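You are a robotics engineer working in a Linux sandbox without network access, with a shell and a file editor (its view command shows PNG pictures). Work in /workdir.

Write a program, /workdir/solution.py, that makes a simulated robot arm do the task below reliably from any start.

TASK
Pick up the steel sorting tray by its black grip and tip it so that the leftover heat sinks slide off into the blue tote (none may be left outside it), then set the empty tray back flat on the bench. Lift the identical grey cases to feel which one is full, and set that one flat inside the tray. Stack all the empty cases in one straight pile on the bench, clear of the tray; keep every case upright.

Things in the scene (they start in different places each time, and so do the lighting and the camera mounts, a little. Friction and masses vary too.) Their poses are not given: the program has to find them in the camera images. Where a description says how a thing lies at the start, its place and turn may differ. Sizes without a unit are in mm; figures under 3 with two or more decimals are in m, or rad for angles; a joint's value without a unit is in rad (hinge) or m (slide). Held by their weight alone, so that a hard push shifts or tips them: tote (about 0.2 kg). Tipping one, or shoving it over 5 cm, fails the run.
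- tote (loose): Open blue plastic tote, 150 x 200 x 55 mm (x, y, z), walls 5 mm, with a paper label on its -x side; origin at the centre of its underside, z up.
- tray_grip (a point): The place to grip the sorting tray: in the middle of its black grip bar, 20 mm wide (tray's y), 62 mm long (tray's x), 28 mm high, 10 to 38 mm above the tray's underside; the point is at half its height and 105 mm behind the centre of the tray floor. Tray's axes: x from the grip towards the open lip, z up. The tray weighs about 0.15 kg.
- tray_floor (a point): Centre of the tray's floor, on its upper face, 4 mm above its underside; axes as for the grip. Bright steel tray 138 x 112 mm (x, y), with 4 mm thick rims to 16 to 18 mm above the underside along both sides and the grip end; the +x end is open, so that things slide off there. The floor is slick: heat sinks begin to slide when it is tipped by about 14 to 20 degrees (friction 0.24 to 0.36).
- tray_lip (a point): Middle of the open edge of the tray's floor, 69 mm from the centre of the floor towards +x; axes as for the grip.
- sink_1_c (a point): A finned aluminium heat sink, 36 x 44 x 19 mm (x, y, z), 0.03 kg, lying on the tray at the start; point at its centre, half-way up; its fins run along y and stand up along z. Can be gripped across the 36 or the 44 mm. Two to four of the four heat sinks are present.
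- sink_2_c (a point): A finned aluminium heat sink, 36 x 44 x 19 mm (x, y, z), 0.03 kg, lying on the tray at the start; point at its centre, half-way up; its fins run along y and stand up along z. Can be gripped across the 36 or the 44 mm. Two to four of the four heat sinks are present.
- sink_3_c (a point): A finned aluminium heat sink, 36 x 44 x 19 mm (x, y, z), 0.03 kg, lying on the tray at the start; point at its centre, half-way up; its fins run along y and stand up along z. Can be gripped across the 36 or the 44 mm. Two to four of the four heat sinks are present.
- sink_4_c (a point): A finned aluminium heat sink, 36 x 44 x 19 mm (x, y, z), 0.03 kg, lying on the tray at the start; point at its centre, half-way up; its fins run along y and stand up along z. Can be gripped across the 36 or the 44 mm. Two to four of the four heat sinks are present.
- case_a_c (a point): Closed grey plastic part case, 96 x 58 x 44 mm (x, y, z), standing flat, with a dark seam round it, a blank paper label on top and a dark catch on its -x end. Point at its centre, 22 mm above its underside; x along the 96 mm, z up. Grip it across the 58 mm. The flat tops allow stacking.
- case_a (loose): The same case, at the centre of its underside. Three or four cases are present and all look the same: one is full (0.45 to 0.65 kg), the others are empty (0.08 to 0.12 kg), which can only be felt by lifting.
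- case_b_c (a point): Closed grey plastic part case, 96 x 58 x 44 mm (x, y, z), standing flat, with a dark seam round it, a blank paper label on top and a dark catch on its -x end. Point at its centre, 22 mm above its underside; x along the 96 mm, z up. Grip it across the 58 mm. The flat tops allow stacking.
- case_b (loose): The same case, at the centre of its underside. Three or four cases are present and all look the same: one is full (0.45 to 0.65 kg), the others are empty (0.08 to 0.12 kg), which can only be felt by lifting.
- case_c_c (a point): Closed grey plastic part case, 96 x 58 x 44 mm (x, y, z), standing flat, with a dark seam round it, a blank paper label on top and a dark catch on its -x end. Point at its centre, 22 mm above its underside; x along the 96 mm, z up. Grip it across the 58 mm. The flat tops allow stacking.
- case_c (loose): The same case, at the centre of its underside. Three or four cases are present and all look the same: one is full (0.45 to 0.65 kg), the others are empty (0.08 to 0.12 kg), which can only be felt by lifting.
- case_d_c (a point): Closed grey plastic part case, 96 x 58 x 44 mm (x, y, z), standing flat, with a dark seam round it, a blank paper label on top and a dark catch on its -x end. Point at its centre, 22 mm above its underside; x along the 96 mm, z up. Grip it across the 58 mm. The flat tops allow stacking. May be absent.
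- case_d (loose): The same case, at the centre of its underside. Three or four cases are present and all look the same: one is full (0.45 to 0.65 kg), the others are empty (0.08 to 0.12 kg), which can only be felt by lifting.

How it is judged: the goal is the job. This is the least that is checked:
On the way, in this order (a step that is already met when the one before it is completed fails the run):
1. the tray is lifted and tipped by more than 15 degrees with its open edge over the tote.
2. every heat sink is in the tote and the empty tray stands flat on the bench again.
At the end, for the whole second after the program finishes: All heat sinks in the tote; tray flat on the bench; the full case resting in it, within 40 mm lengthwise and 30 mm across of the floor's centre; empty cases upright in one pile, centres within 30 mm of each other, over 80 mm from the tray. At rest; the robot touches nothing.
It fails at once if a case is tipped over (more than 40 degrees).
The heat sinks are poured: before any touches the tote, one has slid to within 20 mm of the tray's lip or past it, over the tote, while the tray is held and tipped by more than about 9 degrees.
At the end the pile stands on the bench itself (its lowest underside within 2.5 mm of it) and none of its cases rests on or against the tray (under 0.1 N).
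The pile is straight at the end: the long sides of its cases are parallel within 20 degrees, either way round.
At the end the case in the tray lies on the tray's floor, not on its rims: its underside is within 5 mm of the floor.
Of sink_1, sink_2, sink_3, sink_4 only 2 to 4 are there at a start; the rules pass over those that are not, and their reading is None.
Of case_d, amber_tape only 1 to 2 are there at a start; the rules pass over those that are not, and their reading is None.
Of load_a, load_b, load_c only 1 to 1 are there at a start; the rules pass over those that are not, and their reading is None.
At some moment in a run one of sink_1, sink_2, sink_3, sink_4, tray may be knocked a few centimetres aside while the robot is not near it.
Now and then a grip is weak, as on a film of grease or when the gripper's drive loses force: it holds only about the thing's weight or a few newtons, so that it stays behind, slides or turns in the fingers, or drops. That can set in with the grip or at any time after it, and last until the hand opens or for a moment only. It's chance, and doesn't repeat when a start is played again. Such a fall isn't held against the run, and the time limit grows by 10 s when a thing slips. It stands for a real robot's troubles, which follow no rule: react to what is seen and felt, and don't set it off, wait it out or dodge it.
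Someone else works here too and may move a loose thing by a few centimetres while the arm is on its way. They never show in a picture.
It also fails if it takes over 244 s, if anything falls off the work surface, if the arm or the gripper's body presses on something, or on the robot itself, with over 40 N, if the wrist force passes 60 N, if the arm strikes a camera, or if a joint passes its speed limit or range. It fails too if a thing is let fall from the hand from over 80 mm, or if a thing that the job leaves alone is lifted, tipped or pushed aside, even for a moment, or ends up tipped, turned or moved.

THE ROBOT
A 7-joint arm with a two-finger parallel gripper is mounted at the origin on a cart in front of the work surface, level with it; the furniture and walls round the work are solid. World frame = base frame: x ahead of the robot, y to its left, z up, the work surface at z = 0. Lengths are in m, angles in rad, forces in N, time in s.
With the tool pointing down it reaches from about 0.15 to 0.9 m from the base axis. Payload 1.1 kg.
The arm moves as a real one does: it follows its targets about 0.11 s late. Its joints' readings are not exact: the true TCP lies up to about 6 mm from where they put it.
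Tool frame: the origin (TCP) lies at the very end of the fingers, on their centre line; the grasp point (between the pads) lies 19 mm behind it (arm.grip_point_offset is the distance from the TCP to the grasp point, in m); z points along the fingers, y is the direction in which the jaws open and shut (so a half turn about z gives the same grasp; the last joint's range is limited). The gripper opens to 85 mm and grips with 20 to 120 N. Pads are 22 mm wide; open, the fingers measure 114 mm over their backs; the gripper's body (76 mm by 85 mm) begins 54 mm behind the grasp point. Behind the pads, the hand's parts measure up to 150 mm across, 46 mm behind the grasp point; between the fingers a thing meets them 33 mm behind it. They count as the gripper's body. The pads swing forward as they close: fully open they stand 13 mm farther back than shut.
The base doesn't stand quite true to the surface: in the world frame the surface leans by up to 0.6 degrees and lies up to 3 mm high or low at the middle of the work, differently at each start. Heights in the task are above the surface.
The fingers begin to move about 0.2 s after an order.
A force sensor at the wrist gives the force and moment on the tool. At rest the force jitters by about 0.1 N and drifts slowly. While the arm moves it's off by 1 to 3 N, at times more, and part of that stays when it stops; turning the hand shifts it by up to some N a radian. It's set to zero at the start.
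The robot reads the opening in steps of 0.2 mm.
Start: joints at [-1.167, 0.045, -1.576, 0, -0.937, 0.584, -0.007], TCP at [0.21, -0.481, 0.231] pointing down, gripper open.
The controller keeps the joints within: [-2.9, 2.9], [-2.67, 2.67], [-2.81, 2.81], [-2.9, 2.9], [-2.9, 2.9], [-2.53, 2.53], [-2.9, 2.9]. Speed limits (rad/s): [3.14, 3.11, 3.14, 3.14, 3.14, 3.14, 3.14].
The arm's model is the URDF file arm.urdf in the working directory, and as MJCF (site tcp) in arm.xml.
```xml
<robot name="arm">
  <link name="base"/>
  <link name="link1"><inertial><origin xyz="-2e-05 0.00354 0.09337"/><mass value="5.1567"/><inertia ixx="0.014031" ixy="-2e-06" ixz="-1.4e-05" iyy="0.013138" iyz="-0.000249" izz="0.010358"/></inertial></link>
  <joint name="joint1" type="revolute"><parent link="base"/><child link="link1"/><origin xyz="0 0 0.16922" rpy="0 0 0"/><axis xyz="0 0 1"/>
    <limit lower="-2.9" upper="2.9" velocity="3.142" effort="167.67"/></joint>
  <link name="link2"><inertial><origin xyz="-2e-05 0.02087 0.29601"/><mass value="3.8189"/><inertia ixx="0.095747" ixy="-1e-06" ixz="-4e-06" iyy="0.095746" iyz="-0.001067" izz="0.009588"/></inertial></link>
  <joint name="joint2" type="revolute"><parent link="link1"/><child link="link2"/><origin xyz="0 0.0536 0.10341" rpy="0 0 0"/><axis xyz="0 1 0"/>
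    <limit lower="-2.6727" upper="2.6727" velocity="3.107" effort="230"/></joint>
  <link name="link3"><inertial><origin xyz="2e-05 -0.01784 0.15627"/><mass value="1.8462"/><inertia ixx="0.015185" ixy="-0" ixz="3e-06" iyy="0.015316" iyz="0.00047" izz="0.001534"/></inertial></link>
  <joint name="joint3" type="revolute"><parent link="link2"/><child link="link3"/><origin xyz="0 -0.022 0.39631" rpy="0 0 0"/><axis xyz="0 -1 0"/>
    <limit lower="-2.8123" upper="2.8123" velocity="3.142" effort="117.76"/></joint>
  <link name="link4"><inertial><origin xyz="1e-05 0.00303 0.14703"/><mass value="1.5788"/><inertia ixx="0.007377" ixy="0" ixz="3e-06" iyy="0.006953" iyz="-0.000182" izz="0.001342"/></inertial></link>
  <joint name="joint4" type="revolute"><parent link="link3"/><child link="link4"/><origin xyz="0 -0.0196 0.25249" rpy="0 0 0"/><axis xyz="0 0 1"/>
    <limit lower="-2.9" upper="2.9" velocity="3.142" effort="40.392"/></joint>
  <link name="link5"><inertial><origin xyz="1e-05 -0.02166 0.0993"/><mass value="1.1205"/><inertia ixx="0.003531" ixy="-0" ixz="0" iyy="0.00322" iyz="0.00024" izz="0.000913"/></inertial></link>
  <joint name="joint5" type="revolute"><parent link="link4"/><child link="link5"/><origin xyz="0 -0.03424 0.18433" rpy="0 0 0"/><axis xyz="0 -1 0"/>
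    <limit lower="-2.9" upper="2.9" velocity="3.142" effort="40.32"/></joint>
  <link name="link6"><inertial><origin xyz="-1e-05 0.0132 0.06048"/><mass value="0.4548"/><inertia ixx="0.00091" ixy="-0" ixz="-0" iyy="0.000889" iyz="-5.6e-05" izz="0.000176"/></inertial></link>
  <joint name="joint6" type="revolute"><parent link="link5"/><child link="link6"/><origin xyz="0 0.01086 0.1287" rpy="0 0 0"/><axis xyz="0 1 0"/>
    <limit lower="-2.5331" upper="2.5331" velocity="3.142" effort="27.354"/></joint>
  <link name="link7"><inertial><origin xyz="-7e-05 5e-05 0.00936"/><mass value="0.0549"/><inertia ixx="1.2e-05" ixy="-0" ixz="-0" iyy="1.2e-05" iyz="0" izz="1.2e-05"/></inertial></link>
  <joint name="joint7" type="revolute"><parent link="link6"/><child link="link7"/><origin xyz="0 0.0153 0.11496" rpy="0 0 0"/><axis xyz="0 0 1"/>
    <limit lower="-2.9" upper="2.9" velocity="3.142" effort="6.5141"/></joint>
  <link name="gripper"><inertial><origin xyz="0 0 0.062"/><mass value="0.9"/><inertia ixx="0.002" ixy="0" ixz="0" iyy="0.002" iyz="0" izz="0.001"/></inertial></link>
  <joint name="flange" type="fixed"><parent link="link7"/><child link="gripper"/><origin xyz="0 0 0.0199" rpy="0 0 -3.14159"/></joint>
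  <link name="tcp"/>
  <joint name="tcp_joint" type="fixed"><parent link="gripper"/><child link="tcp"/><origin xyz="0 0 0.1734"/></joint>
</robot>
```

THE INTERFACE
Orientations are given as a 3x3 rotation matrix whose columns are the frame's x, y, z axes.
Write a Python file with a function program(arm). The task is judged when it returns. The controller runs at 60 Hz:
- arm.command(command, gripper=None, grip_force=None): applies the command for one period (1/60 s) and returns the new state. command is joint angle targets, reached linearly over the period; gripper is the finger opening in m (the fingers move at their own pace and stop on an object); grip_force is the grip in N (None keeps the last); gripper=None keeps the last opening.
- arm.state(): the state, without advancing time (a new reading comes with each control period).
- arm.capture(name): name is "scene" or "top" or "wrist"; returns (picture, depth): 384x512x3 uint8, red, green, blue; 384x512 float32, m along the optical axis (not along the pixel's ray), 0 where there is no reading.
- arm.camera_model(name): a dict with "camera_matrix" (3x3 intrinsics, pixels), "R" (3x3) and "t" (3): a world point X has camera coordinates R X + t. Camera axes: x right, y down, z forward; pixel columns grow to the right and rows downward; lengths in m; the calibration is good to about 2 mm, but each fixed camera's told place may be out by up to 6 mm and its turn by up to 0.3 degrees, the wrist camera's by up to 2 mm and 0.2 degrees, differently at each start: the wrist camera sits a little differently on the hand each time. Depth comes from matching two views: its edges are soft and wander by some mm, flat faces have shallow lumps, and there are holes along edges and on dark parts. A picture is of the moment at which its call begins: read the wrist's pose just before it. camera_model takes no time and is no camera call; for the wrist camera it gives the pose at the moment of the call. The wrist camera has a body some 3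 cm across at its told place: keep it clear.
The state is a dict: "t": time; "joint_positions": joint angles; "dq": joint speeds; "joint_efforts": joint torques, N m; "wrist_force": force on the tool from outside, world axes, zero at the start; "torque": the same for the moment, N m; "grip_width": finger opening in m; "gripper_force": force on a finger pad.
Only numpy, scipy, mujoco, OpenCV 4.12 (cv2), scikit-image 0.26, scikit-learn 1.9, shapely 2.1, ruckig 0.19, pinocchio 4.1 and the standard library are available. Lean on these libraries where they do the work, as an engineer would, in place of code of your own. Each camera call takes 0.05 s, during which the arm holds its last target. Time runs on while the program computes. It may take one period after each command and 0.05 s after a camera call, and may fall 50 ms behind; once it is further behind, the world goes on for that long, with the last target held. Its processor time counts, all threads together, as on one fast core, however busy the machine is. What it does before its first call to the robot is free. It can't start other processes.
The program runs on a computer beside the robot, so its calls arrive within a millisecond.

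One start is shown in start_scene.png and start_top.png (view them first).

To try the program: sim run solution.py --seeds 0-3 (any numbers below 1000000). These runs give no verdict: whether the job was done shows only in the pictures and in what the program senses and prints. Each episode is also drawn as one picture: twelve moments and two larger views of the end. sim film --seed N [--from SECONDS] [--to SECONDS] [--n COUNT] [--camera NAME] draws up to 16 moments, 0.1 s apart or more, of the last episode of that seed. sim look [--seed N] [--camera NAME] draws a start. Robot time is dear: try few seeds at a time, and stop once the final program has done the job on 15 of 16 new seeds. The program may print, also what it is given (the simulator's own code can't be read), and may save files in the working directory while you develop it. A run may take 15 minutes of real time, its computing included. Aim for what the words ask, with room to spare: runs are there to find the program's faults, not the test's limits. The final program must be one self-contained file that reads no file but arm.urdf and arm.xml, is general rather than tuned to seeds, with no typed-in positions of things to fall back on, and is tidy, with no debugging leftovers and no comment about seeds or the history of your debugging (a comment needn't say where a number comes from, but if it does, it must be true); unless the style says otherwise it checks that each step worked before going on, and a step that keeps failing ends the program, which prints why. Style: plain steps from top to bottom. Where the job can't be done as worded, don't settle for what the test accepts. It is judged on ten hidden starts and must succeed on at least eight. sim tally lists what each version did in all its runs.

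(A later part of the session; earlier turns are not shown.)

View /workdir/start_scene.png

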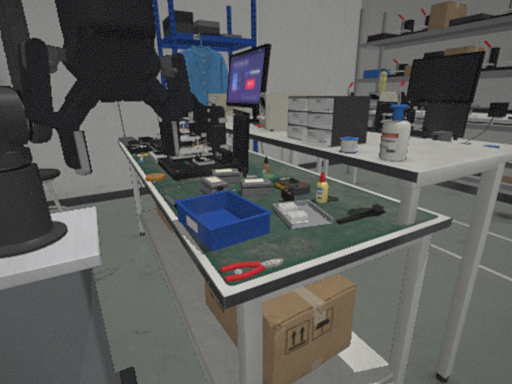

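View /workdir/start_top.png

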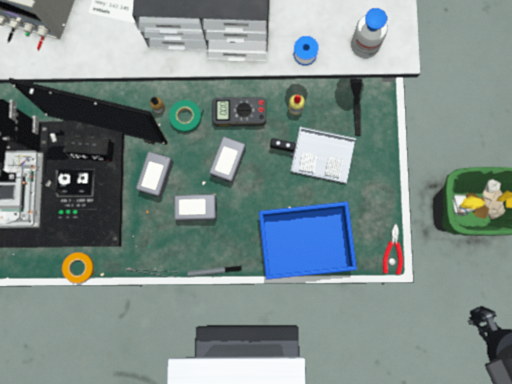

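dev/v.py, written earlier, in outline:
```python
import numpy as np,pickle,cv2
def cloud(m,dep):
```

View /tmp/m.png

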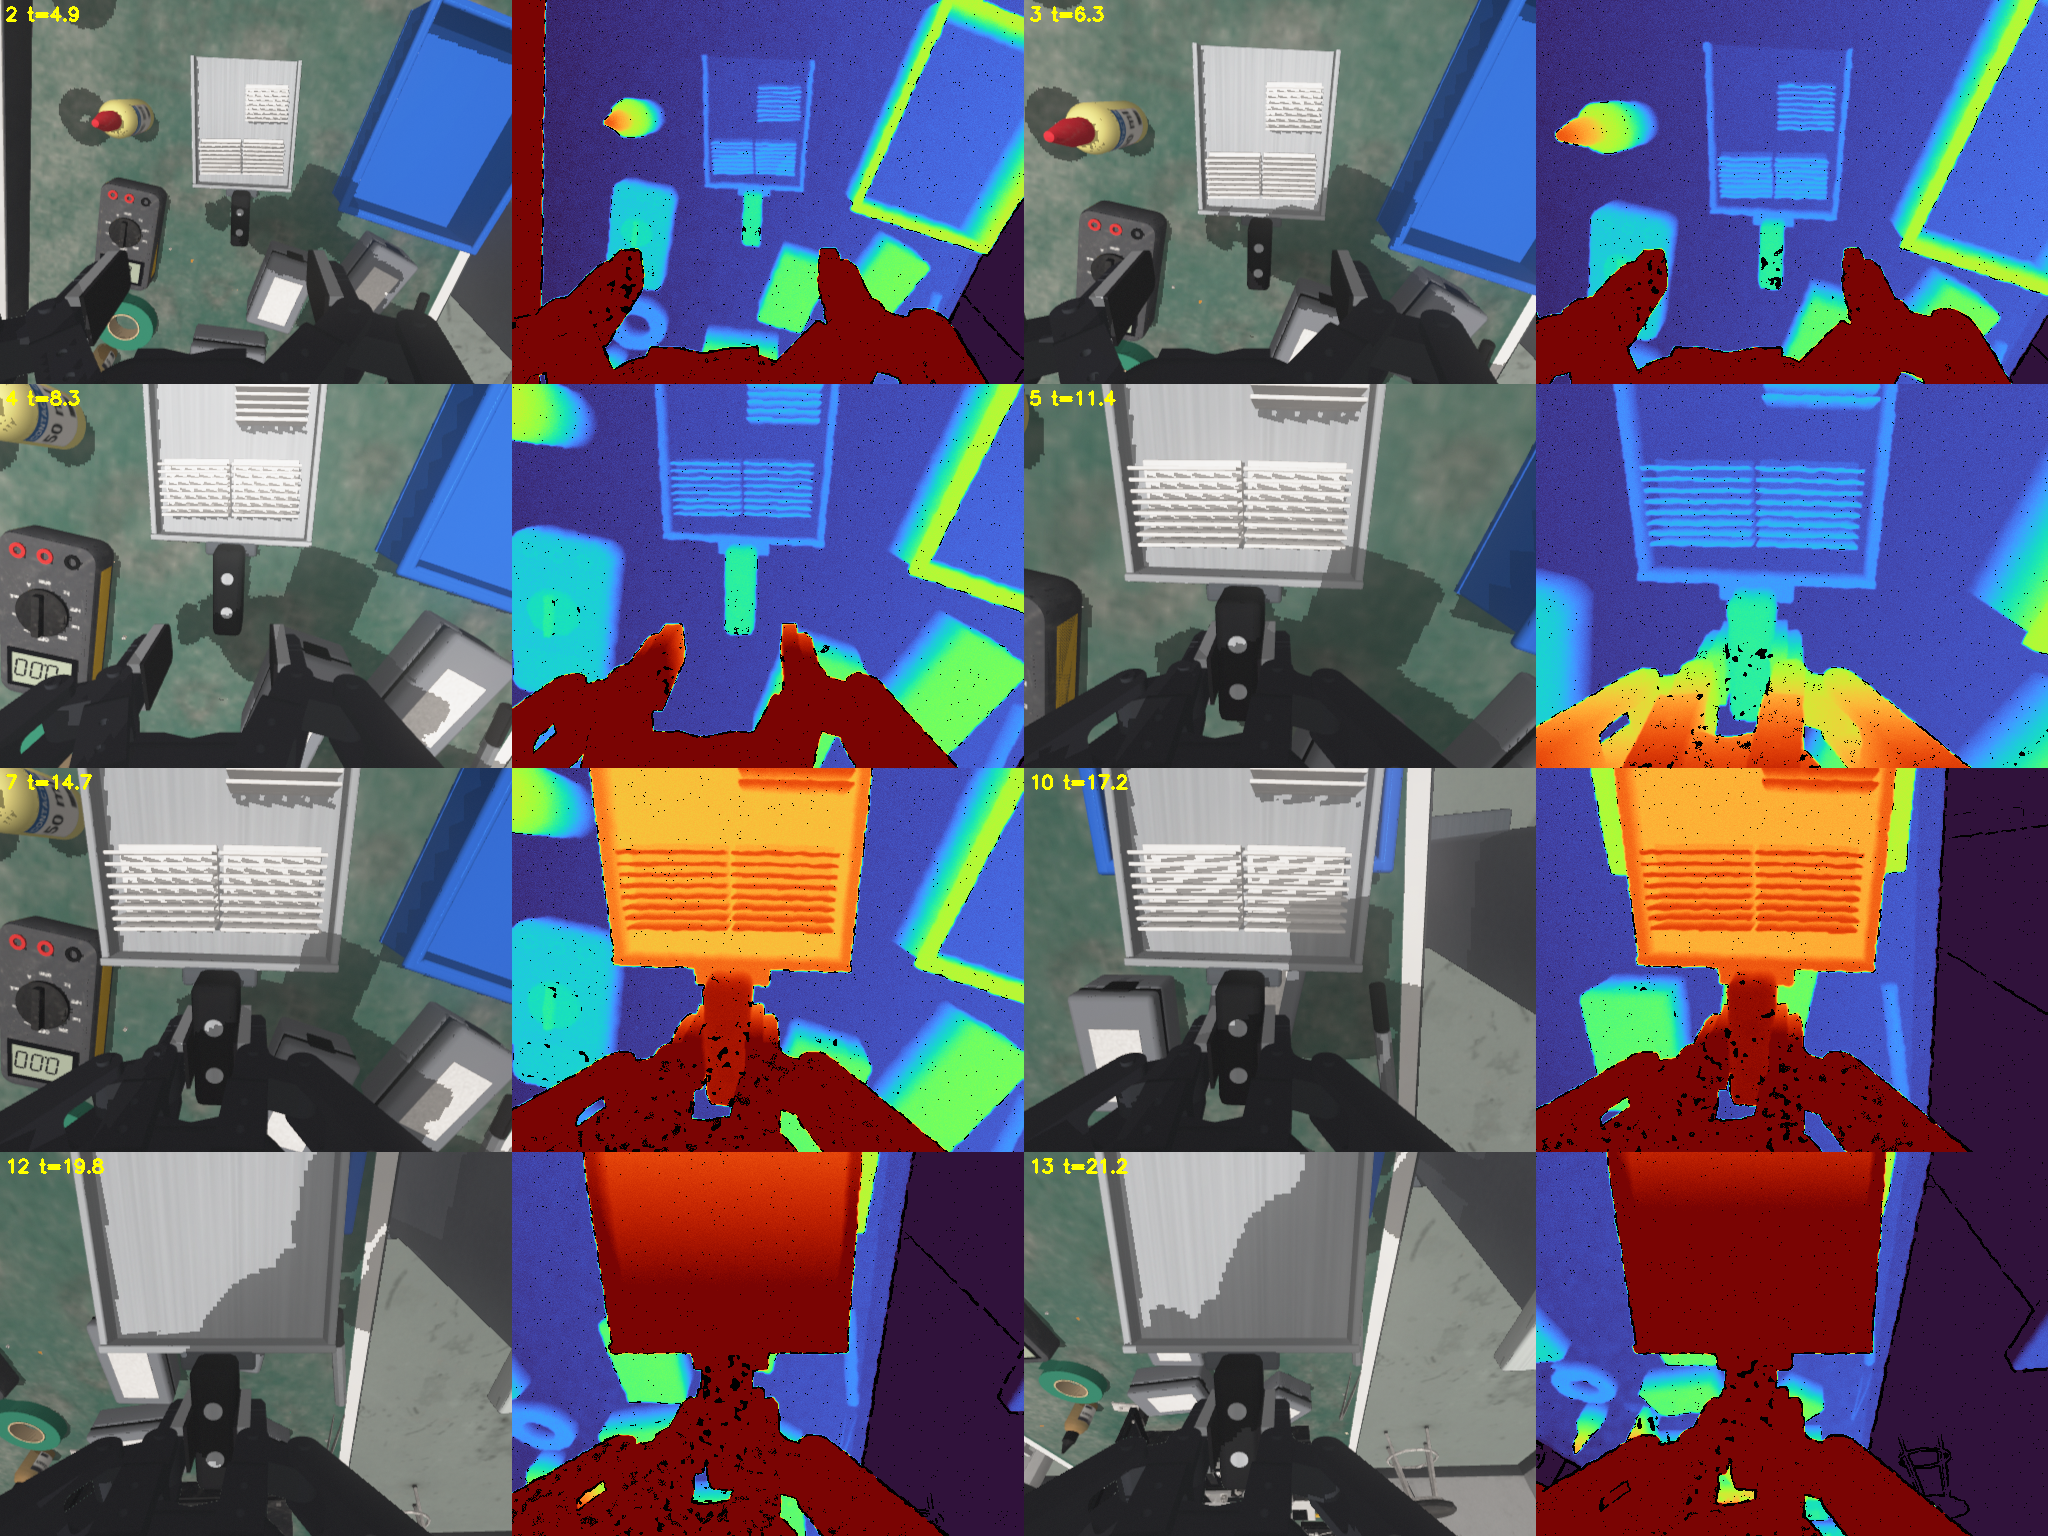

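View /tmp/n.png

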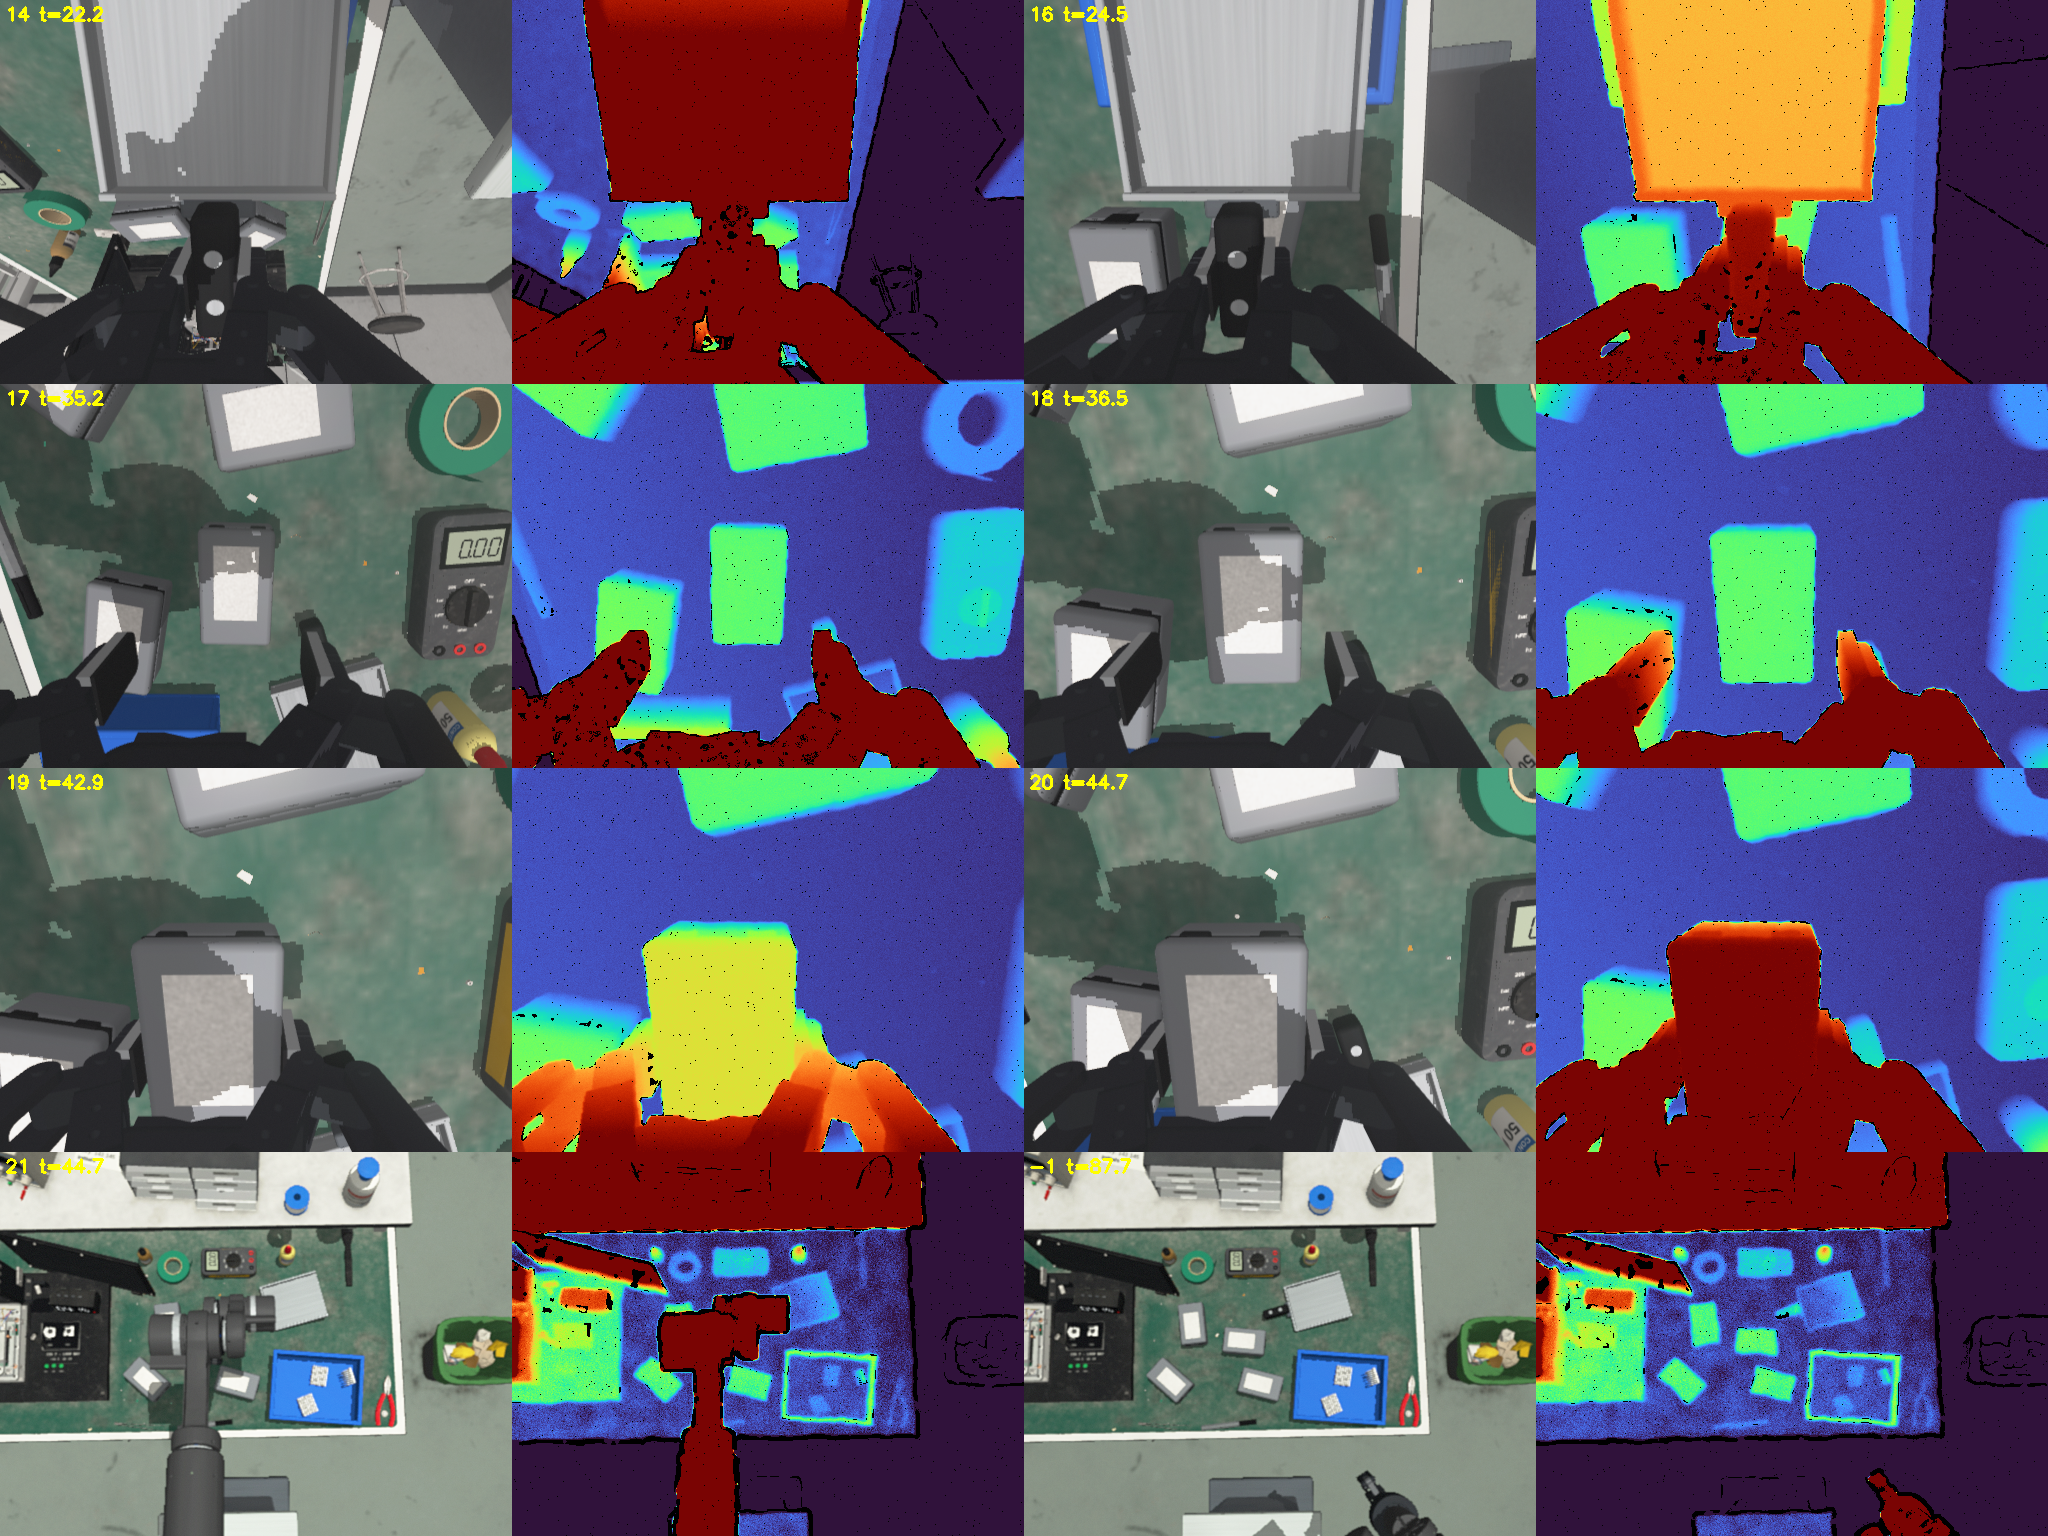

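```bash
cd /workdir; cat > dev/a.py <<'E'
import sys,pickle,numpy as np,cv2,mujoco
sys.path.insert(0,'dev');from v import *
np.set_printoptions(precision=4,suppress=True,linewidth=200)
L=pickle.load(open('dev/probe.pkl','rb'));M=mujoco.MjModel.from_xml_path('arm.xml');D=mujoco.MjData(M)
g=np.array([.6115,-.066]);y=-1.375;d=np.array([np.cos(y),np.sin(y)]);e=np.array([-d[1],d[0]])
for i in [0,3,4,21,-1]:
    n,st,m,im,dep=L['c'][i];P=cloud(m,dep)[dep>0]
    if n=='top':P=P+[0,-.007,0]
    u=(P[:,:2]-g)@d;v=(P[:,:2]-g)@e
    print(i,n,[round(1e3*np.median(P[(abs(u-a)<.004)&(abs(v)<.006),2])) if ((abs(u-a)<.004)&(abs(v)<.006)).any() else None for a in np.arange(-.04,.2,.01)])
for i,(n,st,m,im,dep) in enumerate(L['c']):
    if n=='scene':continue
    D.qpos[:]=st['joint_positions'];mujoco.mj_forward(M,D);R=D.site_xmat[0].reshape(3,3);p=D.site_xpos[0]
    P=cloud(m,dep);h=cv2.cvtColor(im,cv2.COLOR_RGB2HSV);k=(dep>0)&(abs(P[...,2])<.012)&(abs(h[...,0].astype(int)-75)<20)&(h[...,1]>50)
    Q=P[k]
    if len(Q)<500:continue
    A=np.c_[Q[:,:2]-[.55,0],np.ones(len(Q))];c=np.linalg.lstsq(A,Q[:,2],rcond=None)[0]
    print(i,n,p,c,np.std(A@c-Q[:,2]).round(4),R.T@(-m['R'].T@m['t']-p) if n=='wrist' else '')
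# hand shape
T=[]
for i in [17,19,4,7]:
    n,st,m,im,dep=L['c'][i];D.qpos[:]=st['joint_positions'];mujoco.mj_forward(M,D);R=D.site_xmat[0].reshape(3,3);p=D.site_xpos[0]
    Q=(cloud(m,dep)[dep>0]-p)@R;Q=Q[Q[:,2]<.02];o=np.full((450,1400,3),255,np.uint8)
    for a in range(0,1400,30):o[:,a]=220
    for a in range(0,450,30):o[a]=220
    o[360]=o[:,300]=o[:,900]=(0,0,255)
    for ax,off in((1,300),(0,900)):
        o[np.clip(360+Q[:,2]*3e3,0,449).astype(int),np.clip(off+Q[:,ax]*3e3,0,1399).astype(int)]=0
    T.append(o)
cv2.imwrite('/tmp/m.png',np.vstack(T))
E
python3 dev/a.py; sim film --seed 1 --from 29 --to 32 --n 8 --camera scene
```

View /tmp/m.png

View /workdir/pics/film_2_1.png

```text
0 top [-4, 7, 28, 32, 32, 33, 34, 27, 4, 1, 8, 7, 5, 1, -5, -3, -1, -1, 1, -3, -2, -2, -3, -4]
3 wrist [24, 34, 34, 35, 34, 34, 34, 27, 0, 14, 15, 201, 10, 0, 0, 2, 3, 3, 2, 0, 0, -2, -3, -2]
4 wrist [13, 33, 34, 35, 34, 161, 34, 30, 0, 6, 8, 6, 7, 0, 0, 3, 9, 1, None, None, None, None, None, None]
21 top [None, None, None, None, None, None, None, None, None, 116, 20, 3, 4, 4, 5, 7, 9, 11, 13, 18, 20, 10, -3, -5]
-1 top [-1, 16, 24, 27, 28, 31, 34, 18, 3, 0, 1, 4, 4, 4, 5, 5, 8, 11, 15, 16, 19, 9, -3, -5]
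0 top [ 0.21   -0.4807  0.2306] [-0.0048  0.0039 -0.0024] 0.0037 
1 top [ 0.2    -0.2503  0.23  ] [-0.0048  0.0047 -0.0024] 0.0037 
2 wrist [ 0.6227 -0.1208  0.2001] [-0.0167  0.0026 -0.0004] 0.0018 [ 0.0794  0.0167 -0.1428]
3 wrist [ 0.623  -0.1207  0.1201] [-0.0178  0.0024 -0.0002] 0.0014 [ 0.0794  0.0167 -0.1428]
4 wrist [ 0.6081 -0.0626  0.0801] [-0.018  -0.0002 -0.0007] 0.0009 [ 0.0794  0.0167 -0.1428]
5 wrist [ 0.6117 -0.0662  0.0063] [-0.0175  0.0005 -0.0004] 0.0009 [ 0.0795  0.0167 -0.1428]
6 wrist [ 0.6116 -0.0662  0.026 ] [-0.0178 -0.0004 -0.0005] 0.0009 [ 0.0794  0.0167 -0.1428]
7 wrist [ 0.6114 -0.0662  0.0759] [-0.0175  0.0021 -0.0004] 0.0013 [ 0.0794  0.0167 -0.1428]
8 top [ 0.6114 -0.0662  0.0759] [-0.0039  0.0044 -0.0023] 0.0038 
10 wrist [ 0.4441 -0.0314  0.079 ] [-0.0183 -0.0001 -0.0015] 0.001 [ 0.0795  0.0167 -0.1428]
11 wrist [ 0.4436 -0.0348  0.1089] [-0.0112  0.0058 -0.0011] 0.0017 [ 0.0794  0.0167 -0.1428]
12 wrist [ 0.4428 -0.0439  0.1382] [-0.0077  0.008  -0.0007] 0.002 [ 0.0794  0.0167 -0.1428]
13 wrist [ 0.4417 -0.0576  0.1651] [-0.0069  0.0052 -0.0003] 0.0021 [ 0.0794  0.0167 -0.1428]
14 wrist [ 0.441  -0.0667  0.1774] [-0.0055  0.0053 -0.    ] 0.0021 [ 0.0795  0.0167 -0.1428]
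15 wrist [ 0.4432 -0.0402  0.1296] [-0.0079  0.0078 -0.0008] 0.002 [ 0.0794  0.0167 -0.1428]
16 wrist [ 0.4439 -0.0318  0.0794] [-0.0185 -0.0004 -0.0015] 0.001 [ 0.0794  0.0167 -0.1428]
17 wrist [0.5402 0.0169 0.1201] [-0.0099  0.0042 -0.0007] 0.0031 [ 0.0794  0.0167 -0.1428]
18 wrist [0.5398 0.0091 0.0597] [-0.0138  0.0011 -0.001 ] 0.0019 [ 0.0794  0.0167 -0.1428]
19 wrist [0.5399 0.009  0.0249] [-0.0182 -0.0028 -0.001 ] 0.001 [ 0.0794  0.0167 -0.1428]
20 wrist [0.54   0.0091 0.0752] [-0.012   0.0056 -0.0013] 0.0023 [ 0.0794  0.0167 -0.1428]
21 top [0.54   0.0091 0.0752] [-0.0048  0.0046 -0.0025] 0.0038 
22 wrist [0.4537 0.1873 0.12  ] [-0.0154 -0.0072 -0.0004] 0.0014 [ 0.0794  0.0167 -0.1428]
23 wrist [0.4512 0.1803 0.0606] [-0.018  -0.0078 -0.0004] 0.0008 [ 0.0794  0.0167 -0.1428]
24 wrist [0.4512 0.1803 0.0257] [-0.0183 -0.0076 -0.0004] 0.0008 [ 0.0794  0.0167 -0.1428]
25 wrist [0.4512 0.1805 0.076 ] [-0.018  -0.0074 -0.0005] 0.0009 [ 0.0795  0.0167 -0.1428]
26 top [0.4512 0.1805 0.0759] [-0.0038  0.0051 -0.0025] 0.0038 
27 wrist [ 0.4454 -0.0211  0.1204] [-0.0193 -0.0038 -0.002 ] 0.0008 [ 0.0795  0.0167 -0.1428]
28 wrist [ 0.4388 -0.0281  0.061 ] [-0.0193 -0.0038 -0.0019] 0.0009 [ 0.0794  0.0167 -0.1428]
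29 wrist [ 0.4388 -0.0283  0.0261] [-0.0197 -0.0036 -0.0018] 0.0008 [ 0.0794  0.0167 -0.1428]
30 wrist [ 0.439  -0.0281  0.0764] [-0.0193 -0.0036 -0.002 ] 0.0008 [ 0.0794  0.0167 -0.1428]
31 top [ 0.439  -0.0281  0.0764] [-0.0038  0.005  -0.0026] 0.0038 
32 top [ 0.2002 -0.2499  0.2304] [-0.005   0.0045 -0.0024] 0.0037 
picture: /workdir/pics/part_0_1.png
```

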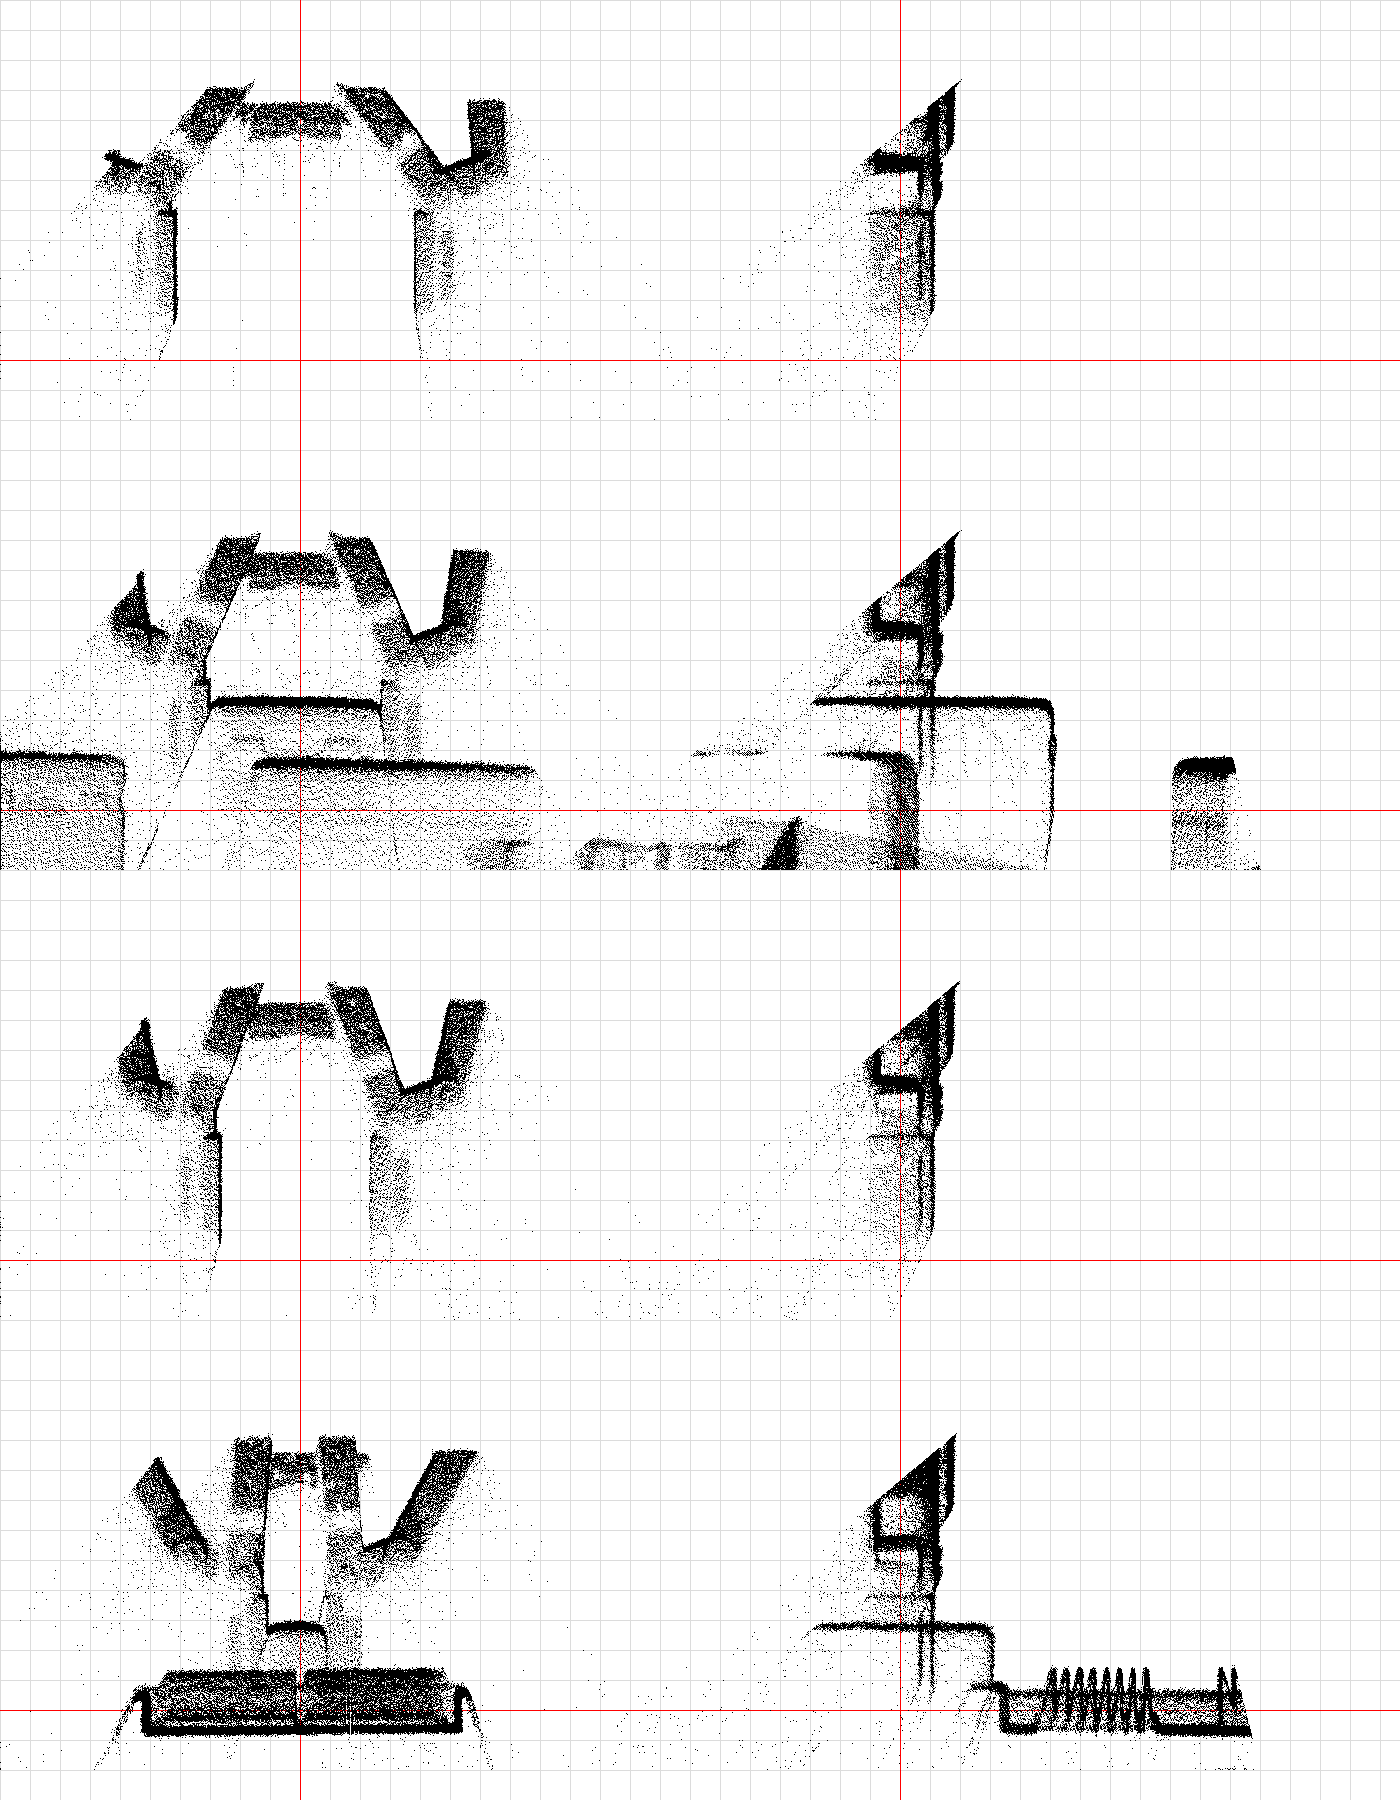

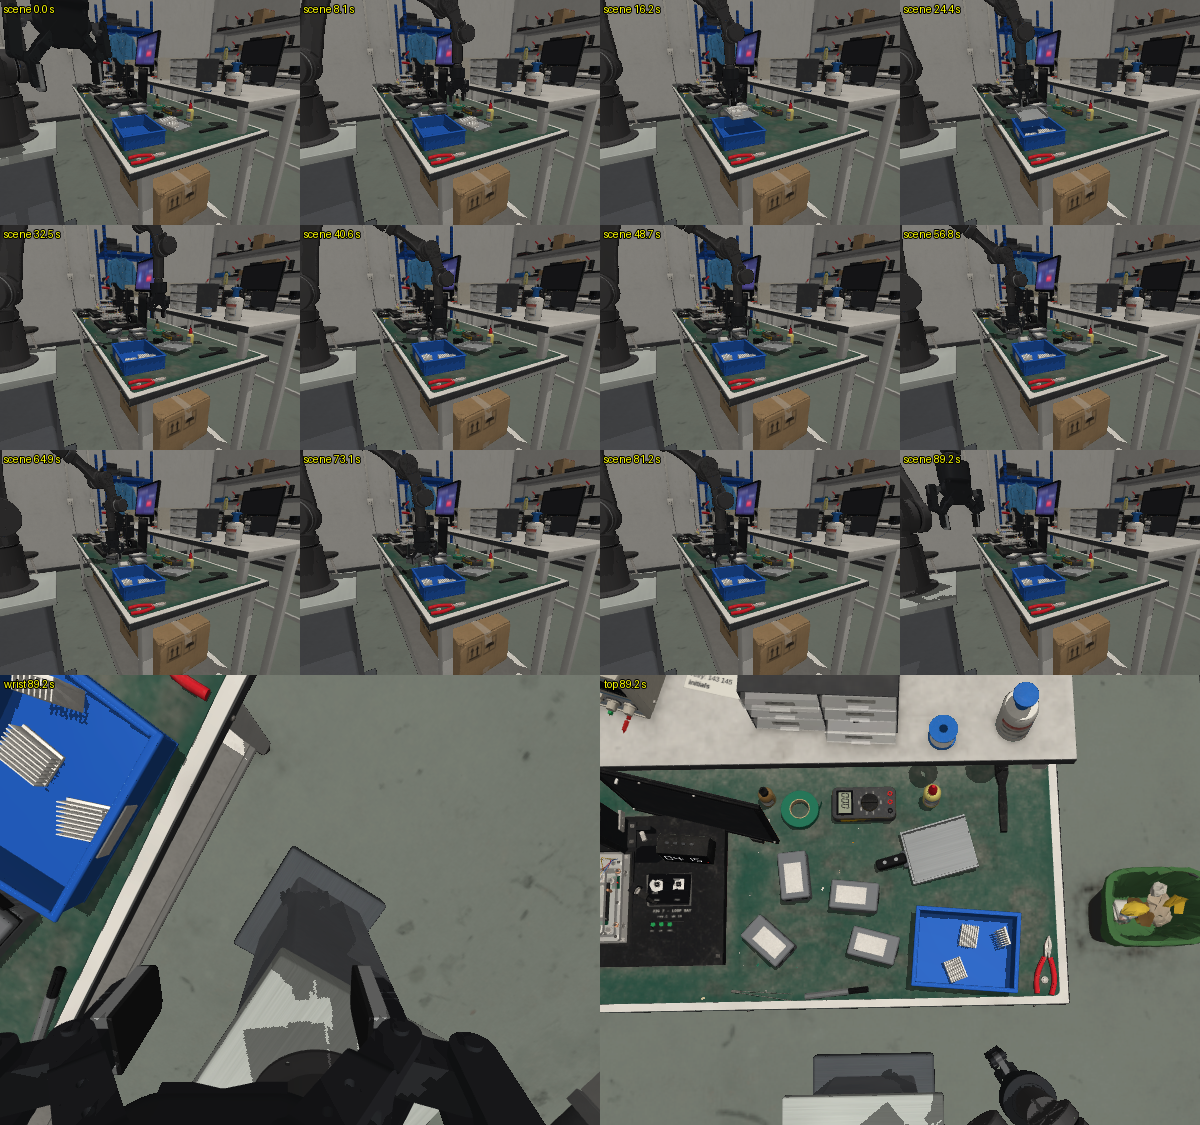

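```bash
cd /workdir; cat > dev/c.py <<'E'
import cv2,numpy as np,pickle
L=pickle.load(open('dev/probe.pkl','rb'))
ims=[cv2.imread(f'pics/look_{i}.png')[...,::-1] for i in (1,3,4,6,7,8,9,11,12)]+[L['c'][i][3] for i in (3,17,19)]
T=[]
for im in ims:
    f=cv2.blur(im.astype(np.float32),(3,3))+1;r,g,b=f.transpose(2,0,1);v=f.max(2)
    blue=(b>1.8*r)&(b>1.25*g);green=(g>1.1*r)&(g>.97*b)&~blue;dark=(v<60)&~green&~blue;grey=~green&~dark&(f.min(2)>.75*v)
    o=np.zeros_like(im);o[:]=(0,0,255);o[blue]=(255,0,0);o[green]=(0,140,0);o[dark]=0;o[grey]=200;T.append(o)
cv2.imwrite('/tmp/m.png',np.vstack([np.hstack(T[i:i+3]) for i in range(0,12,3)]))
E
python3 dev/c.py
```

View /tmp/m.png

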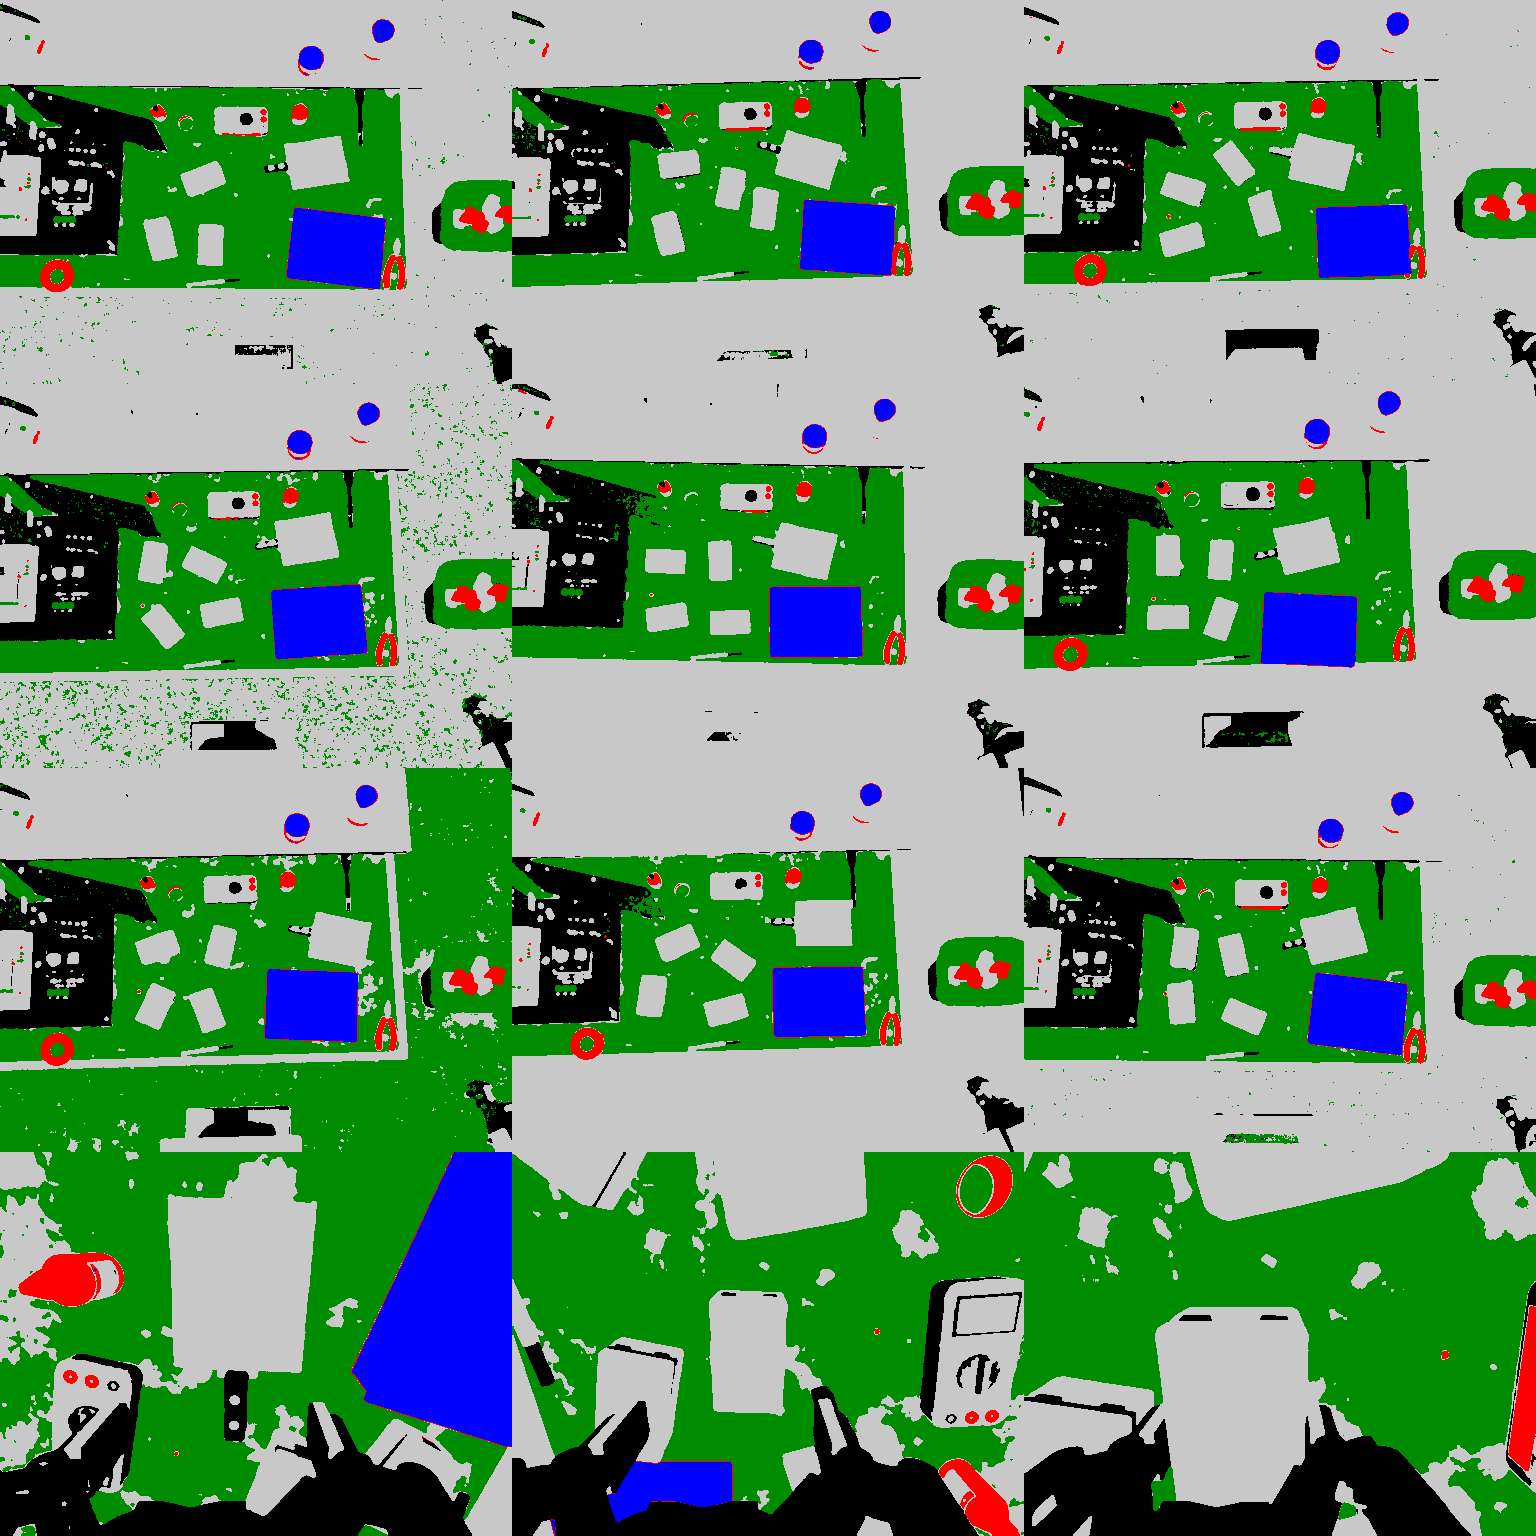

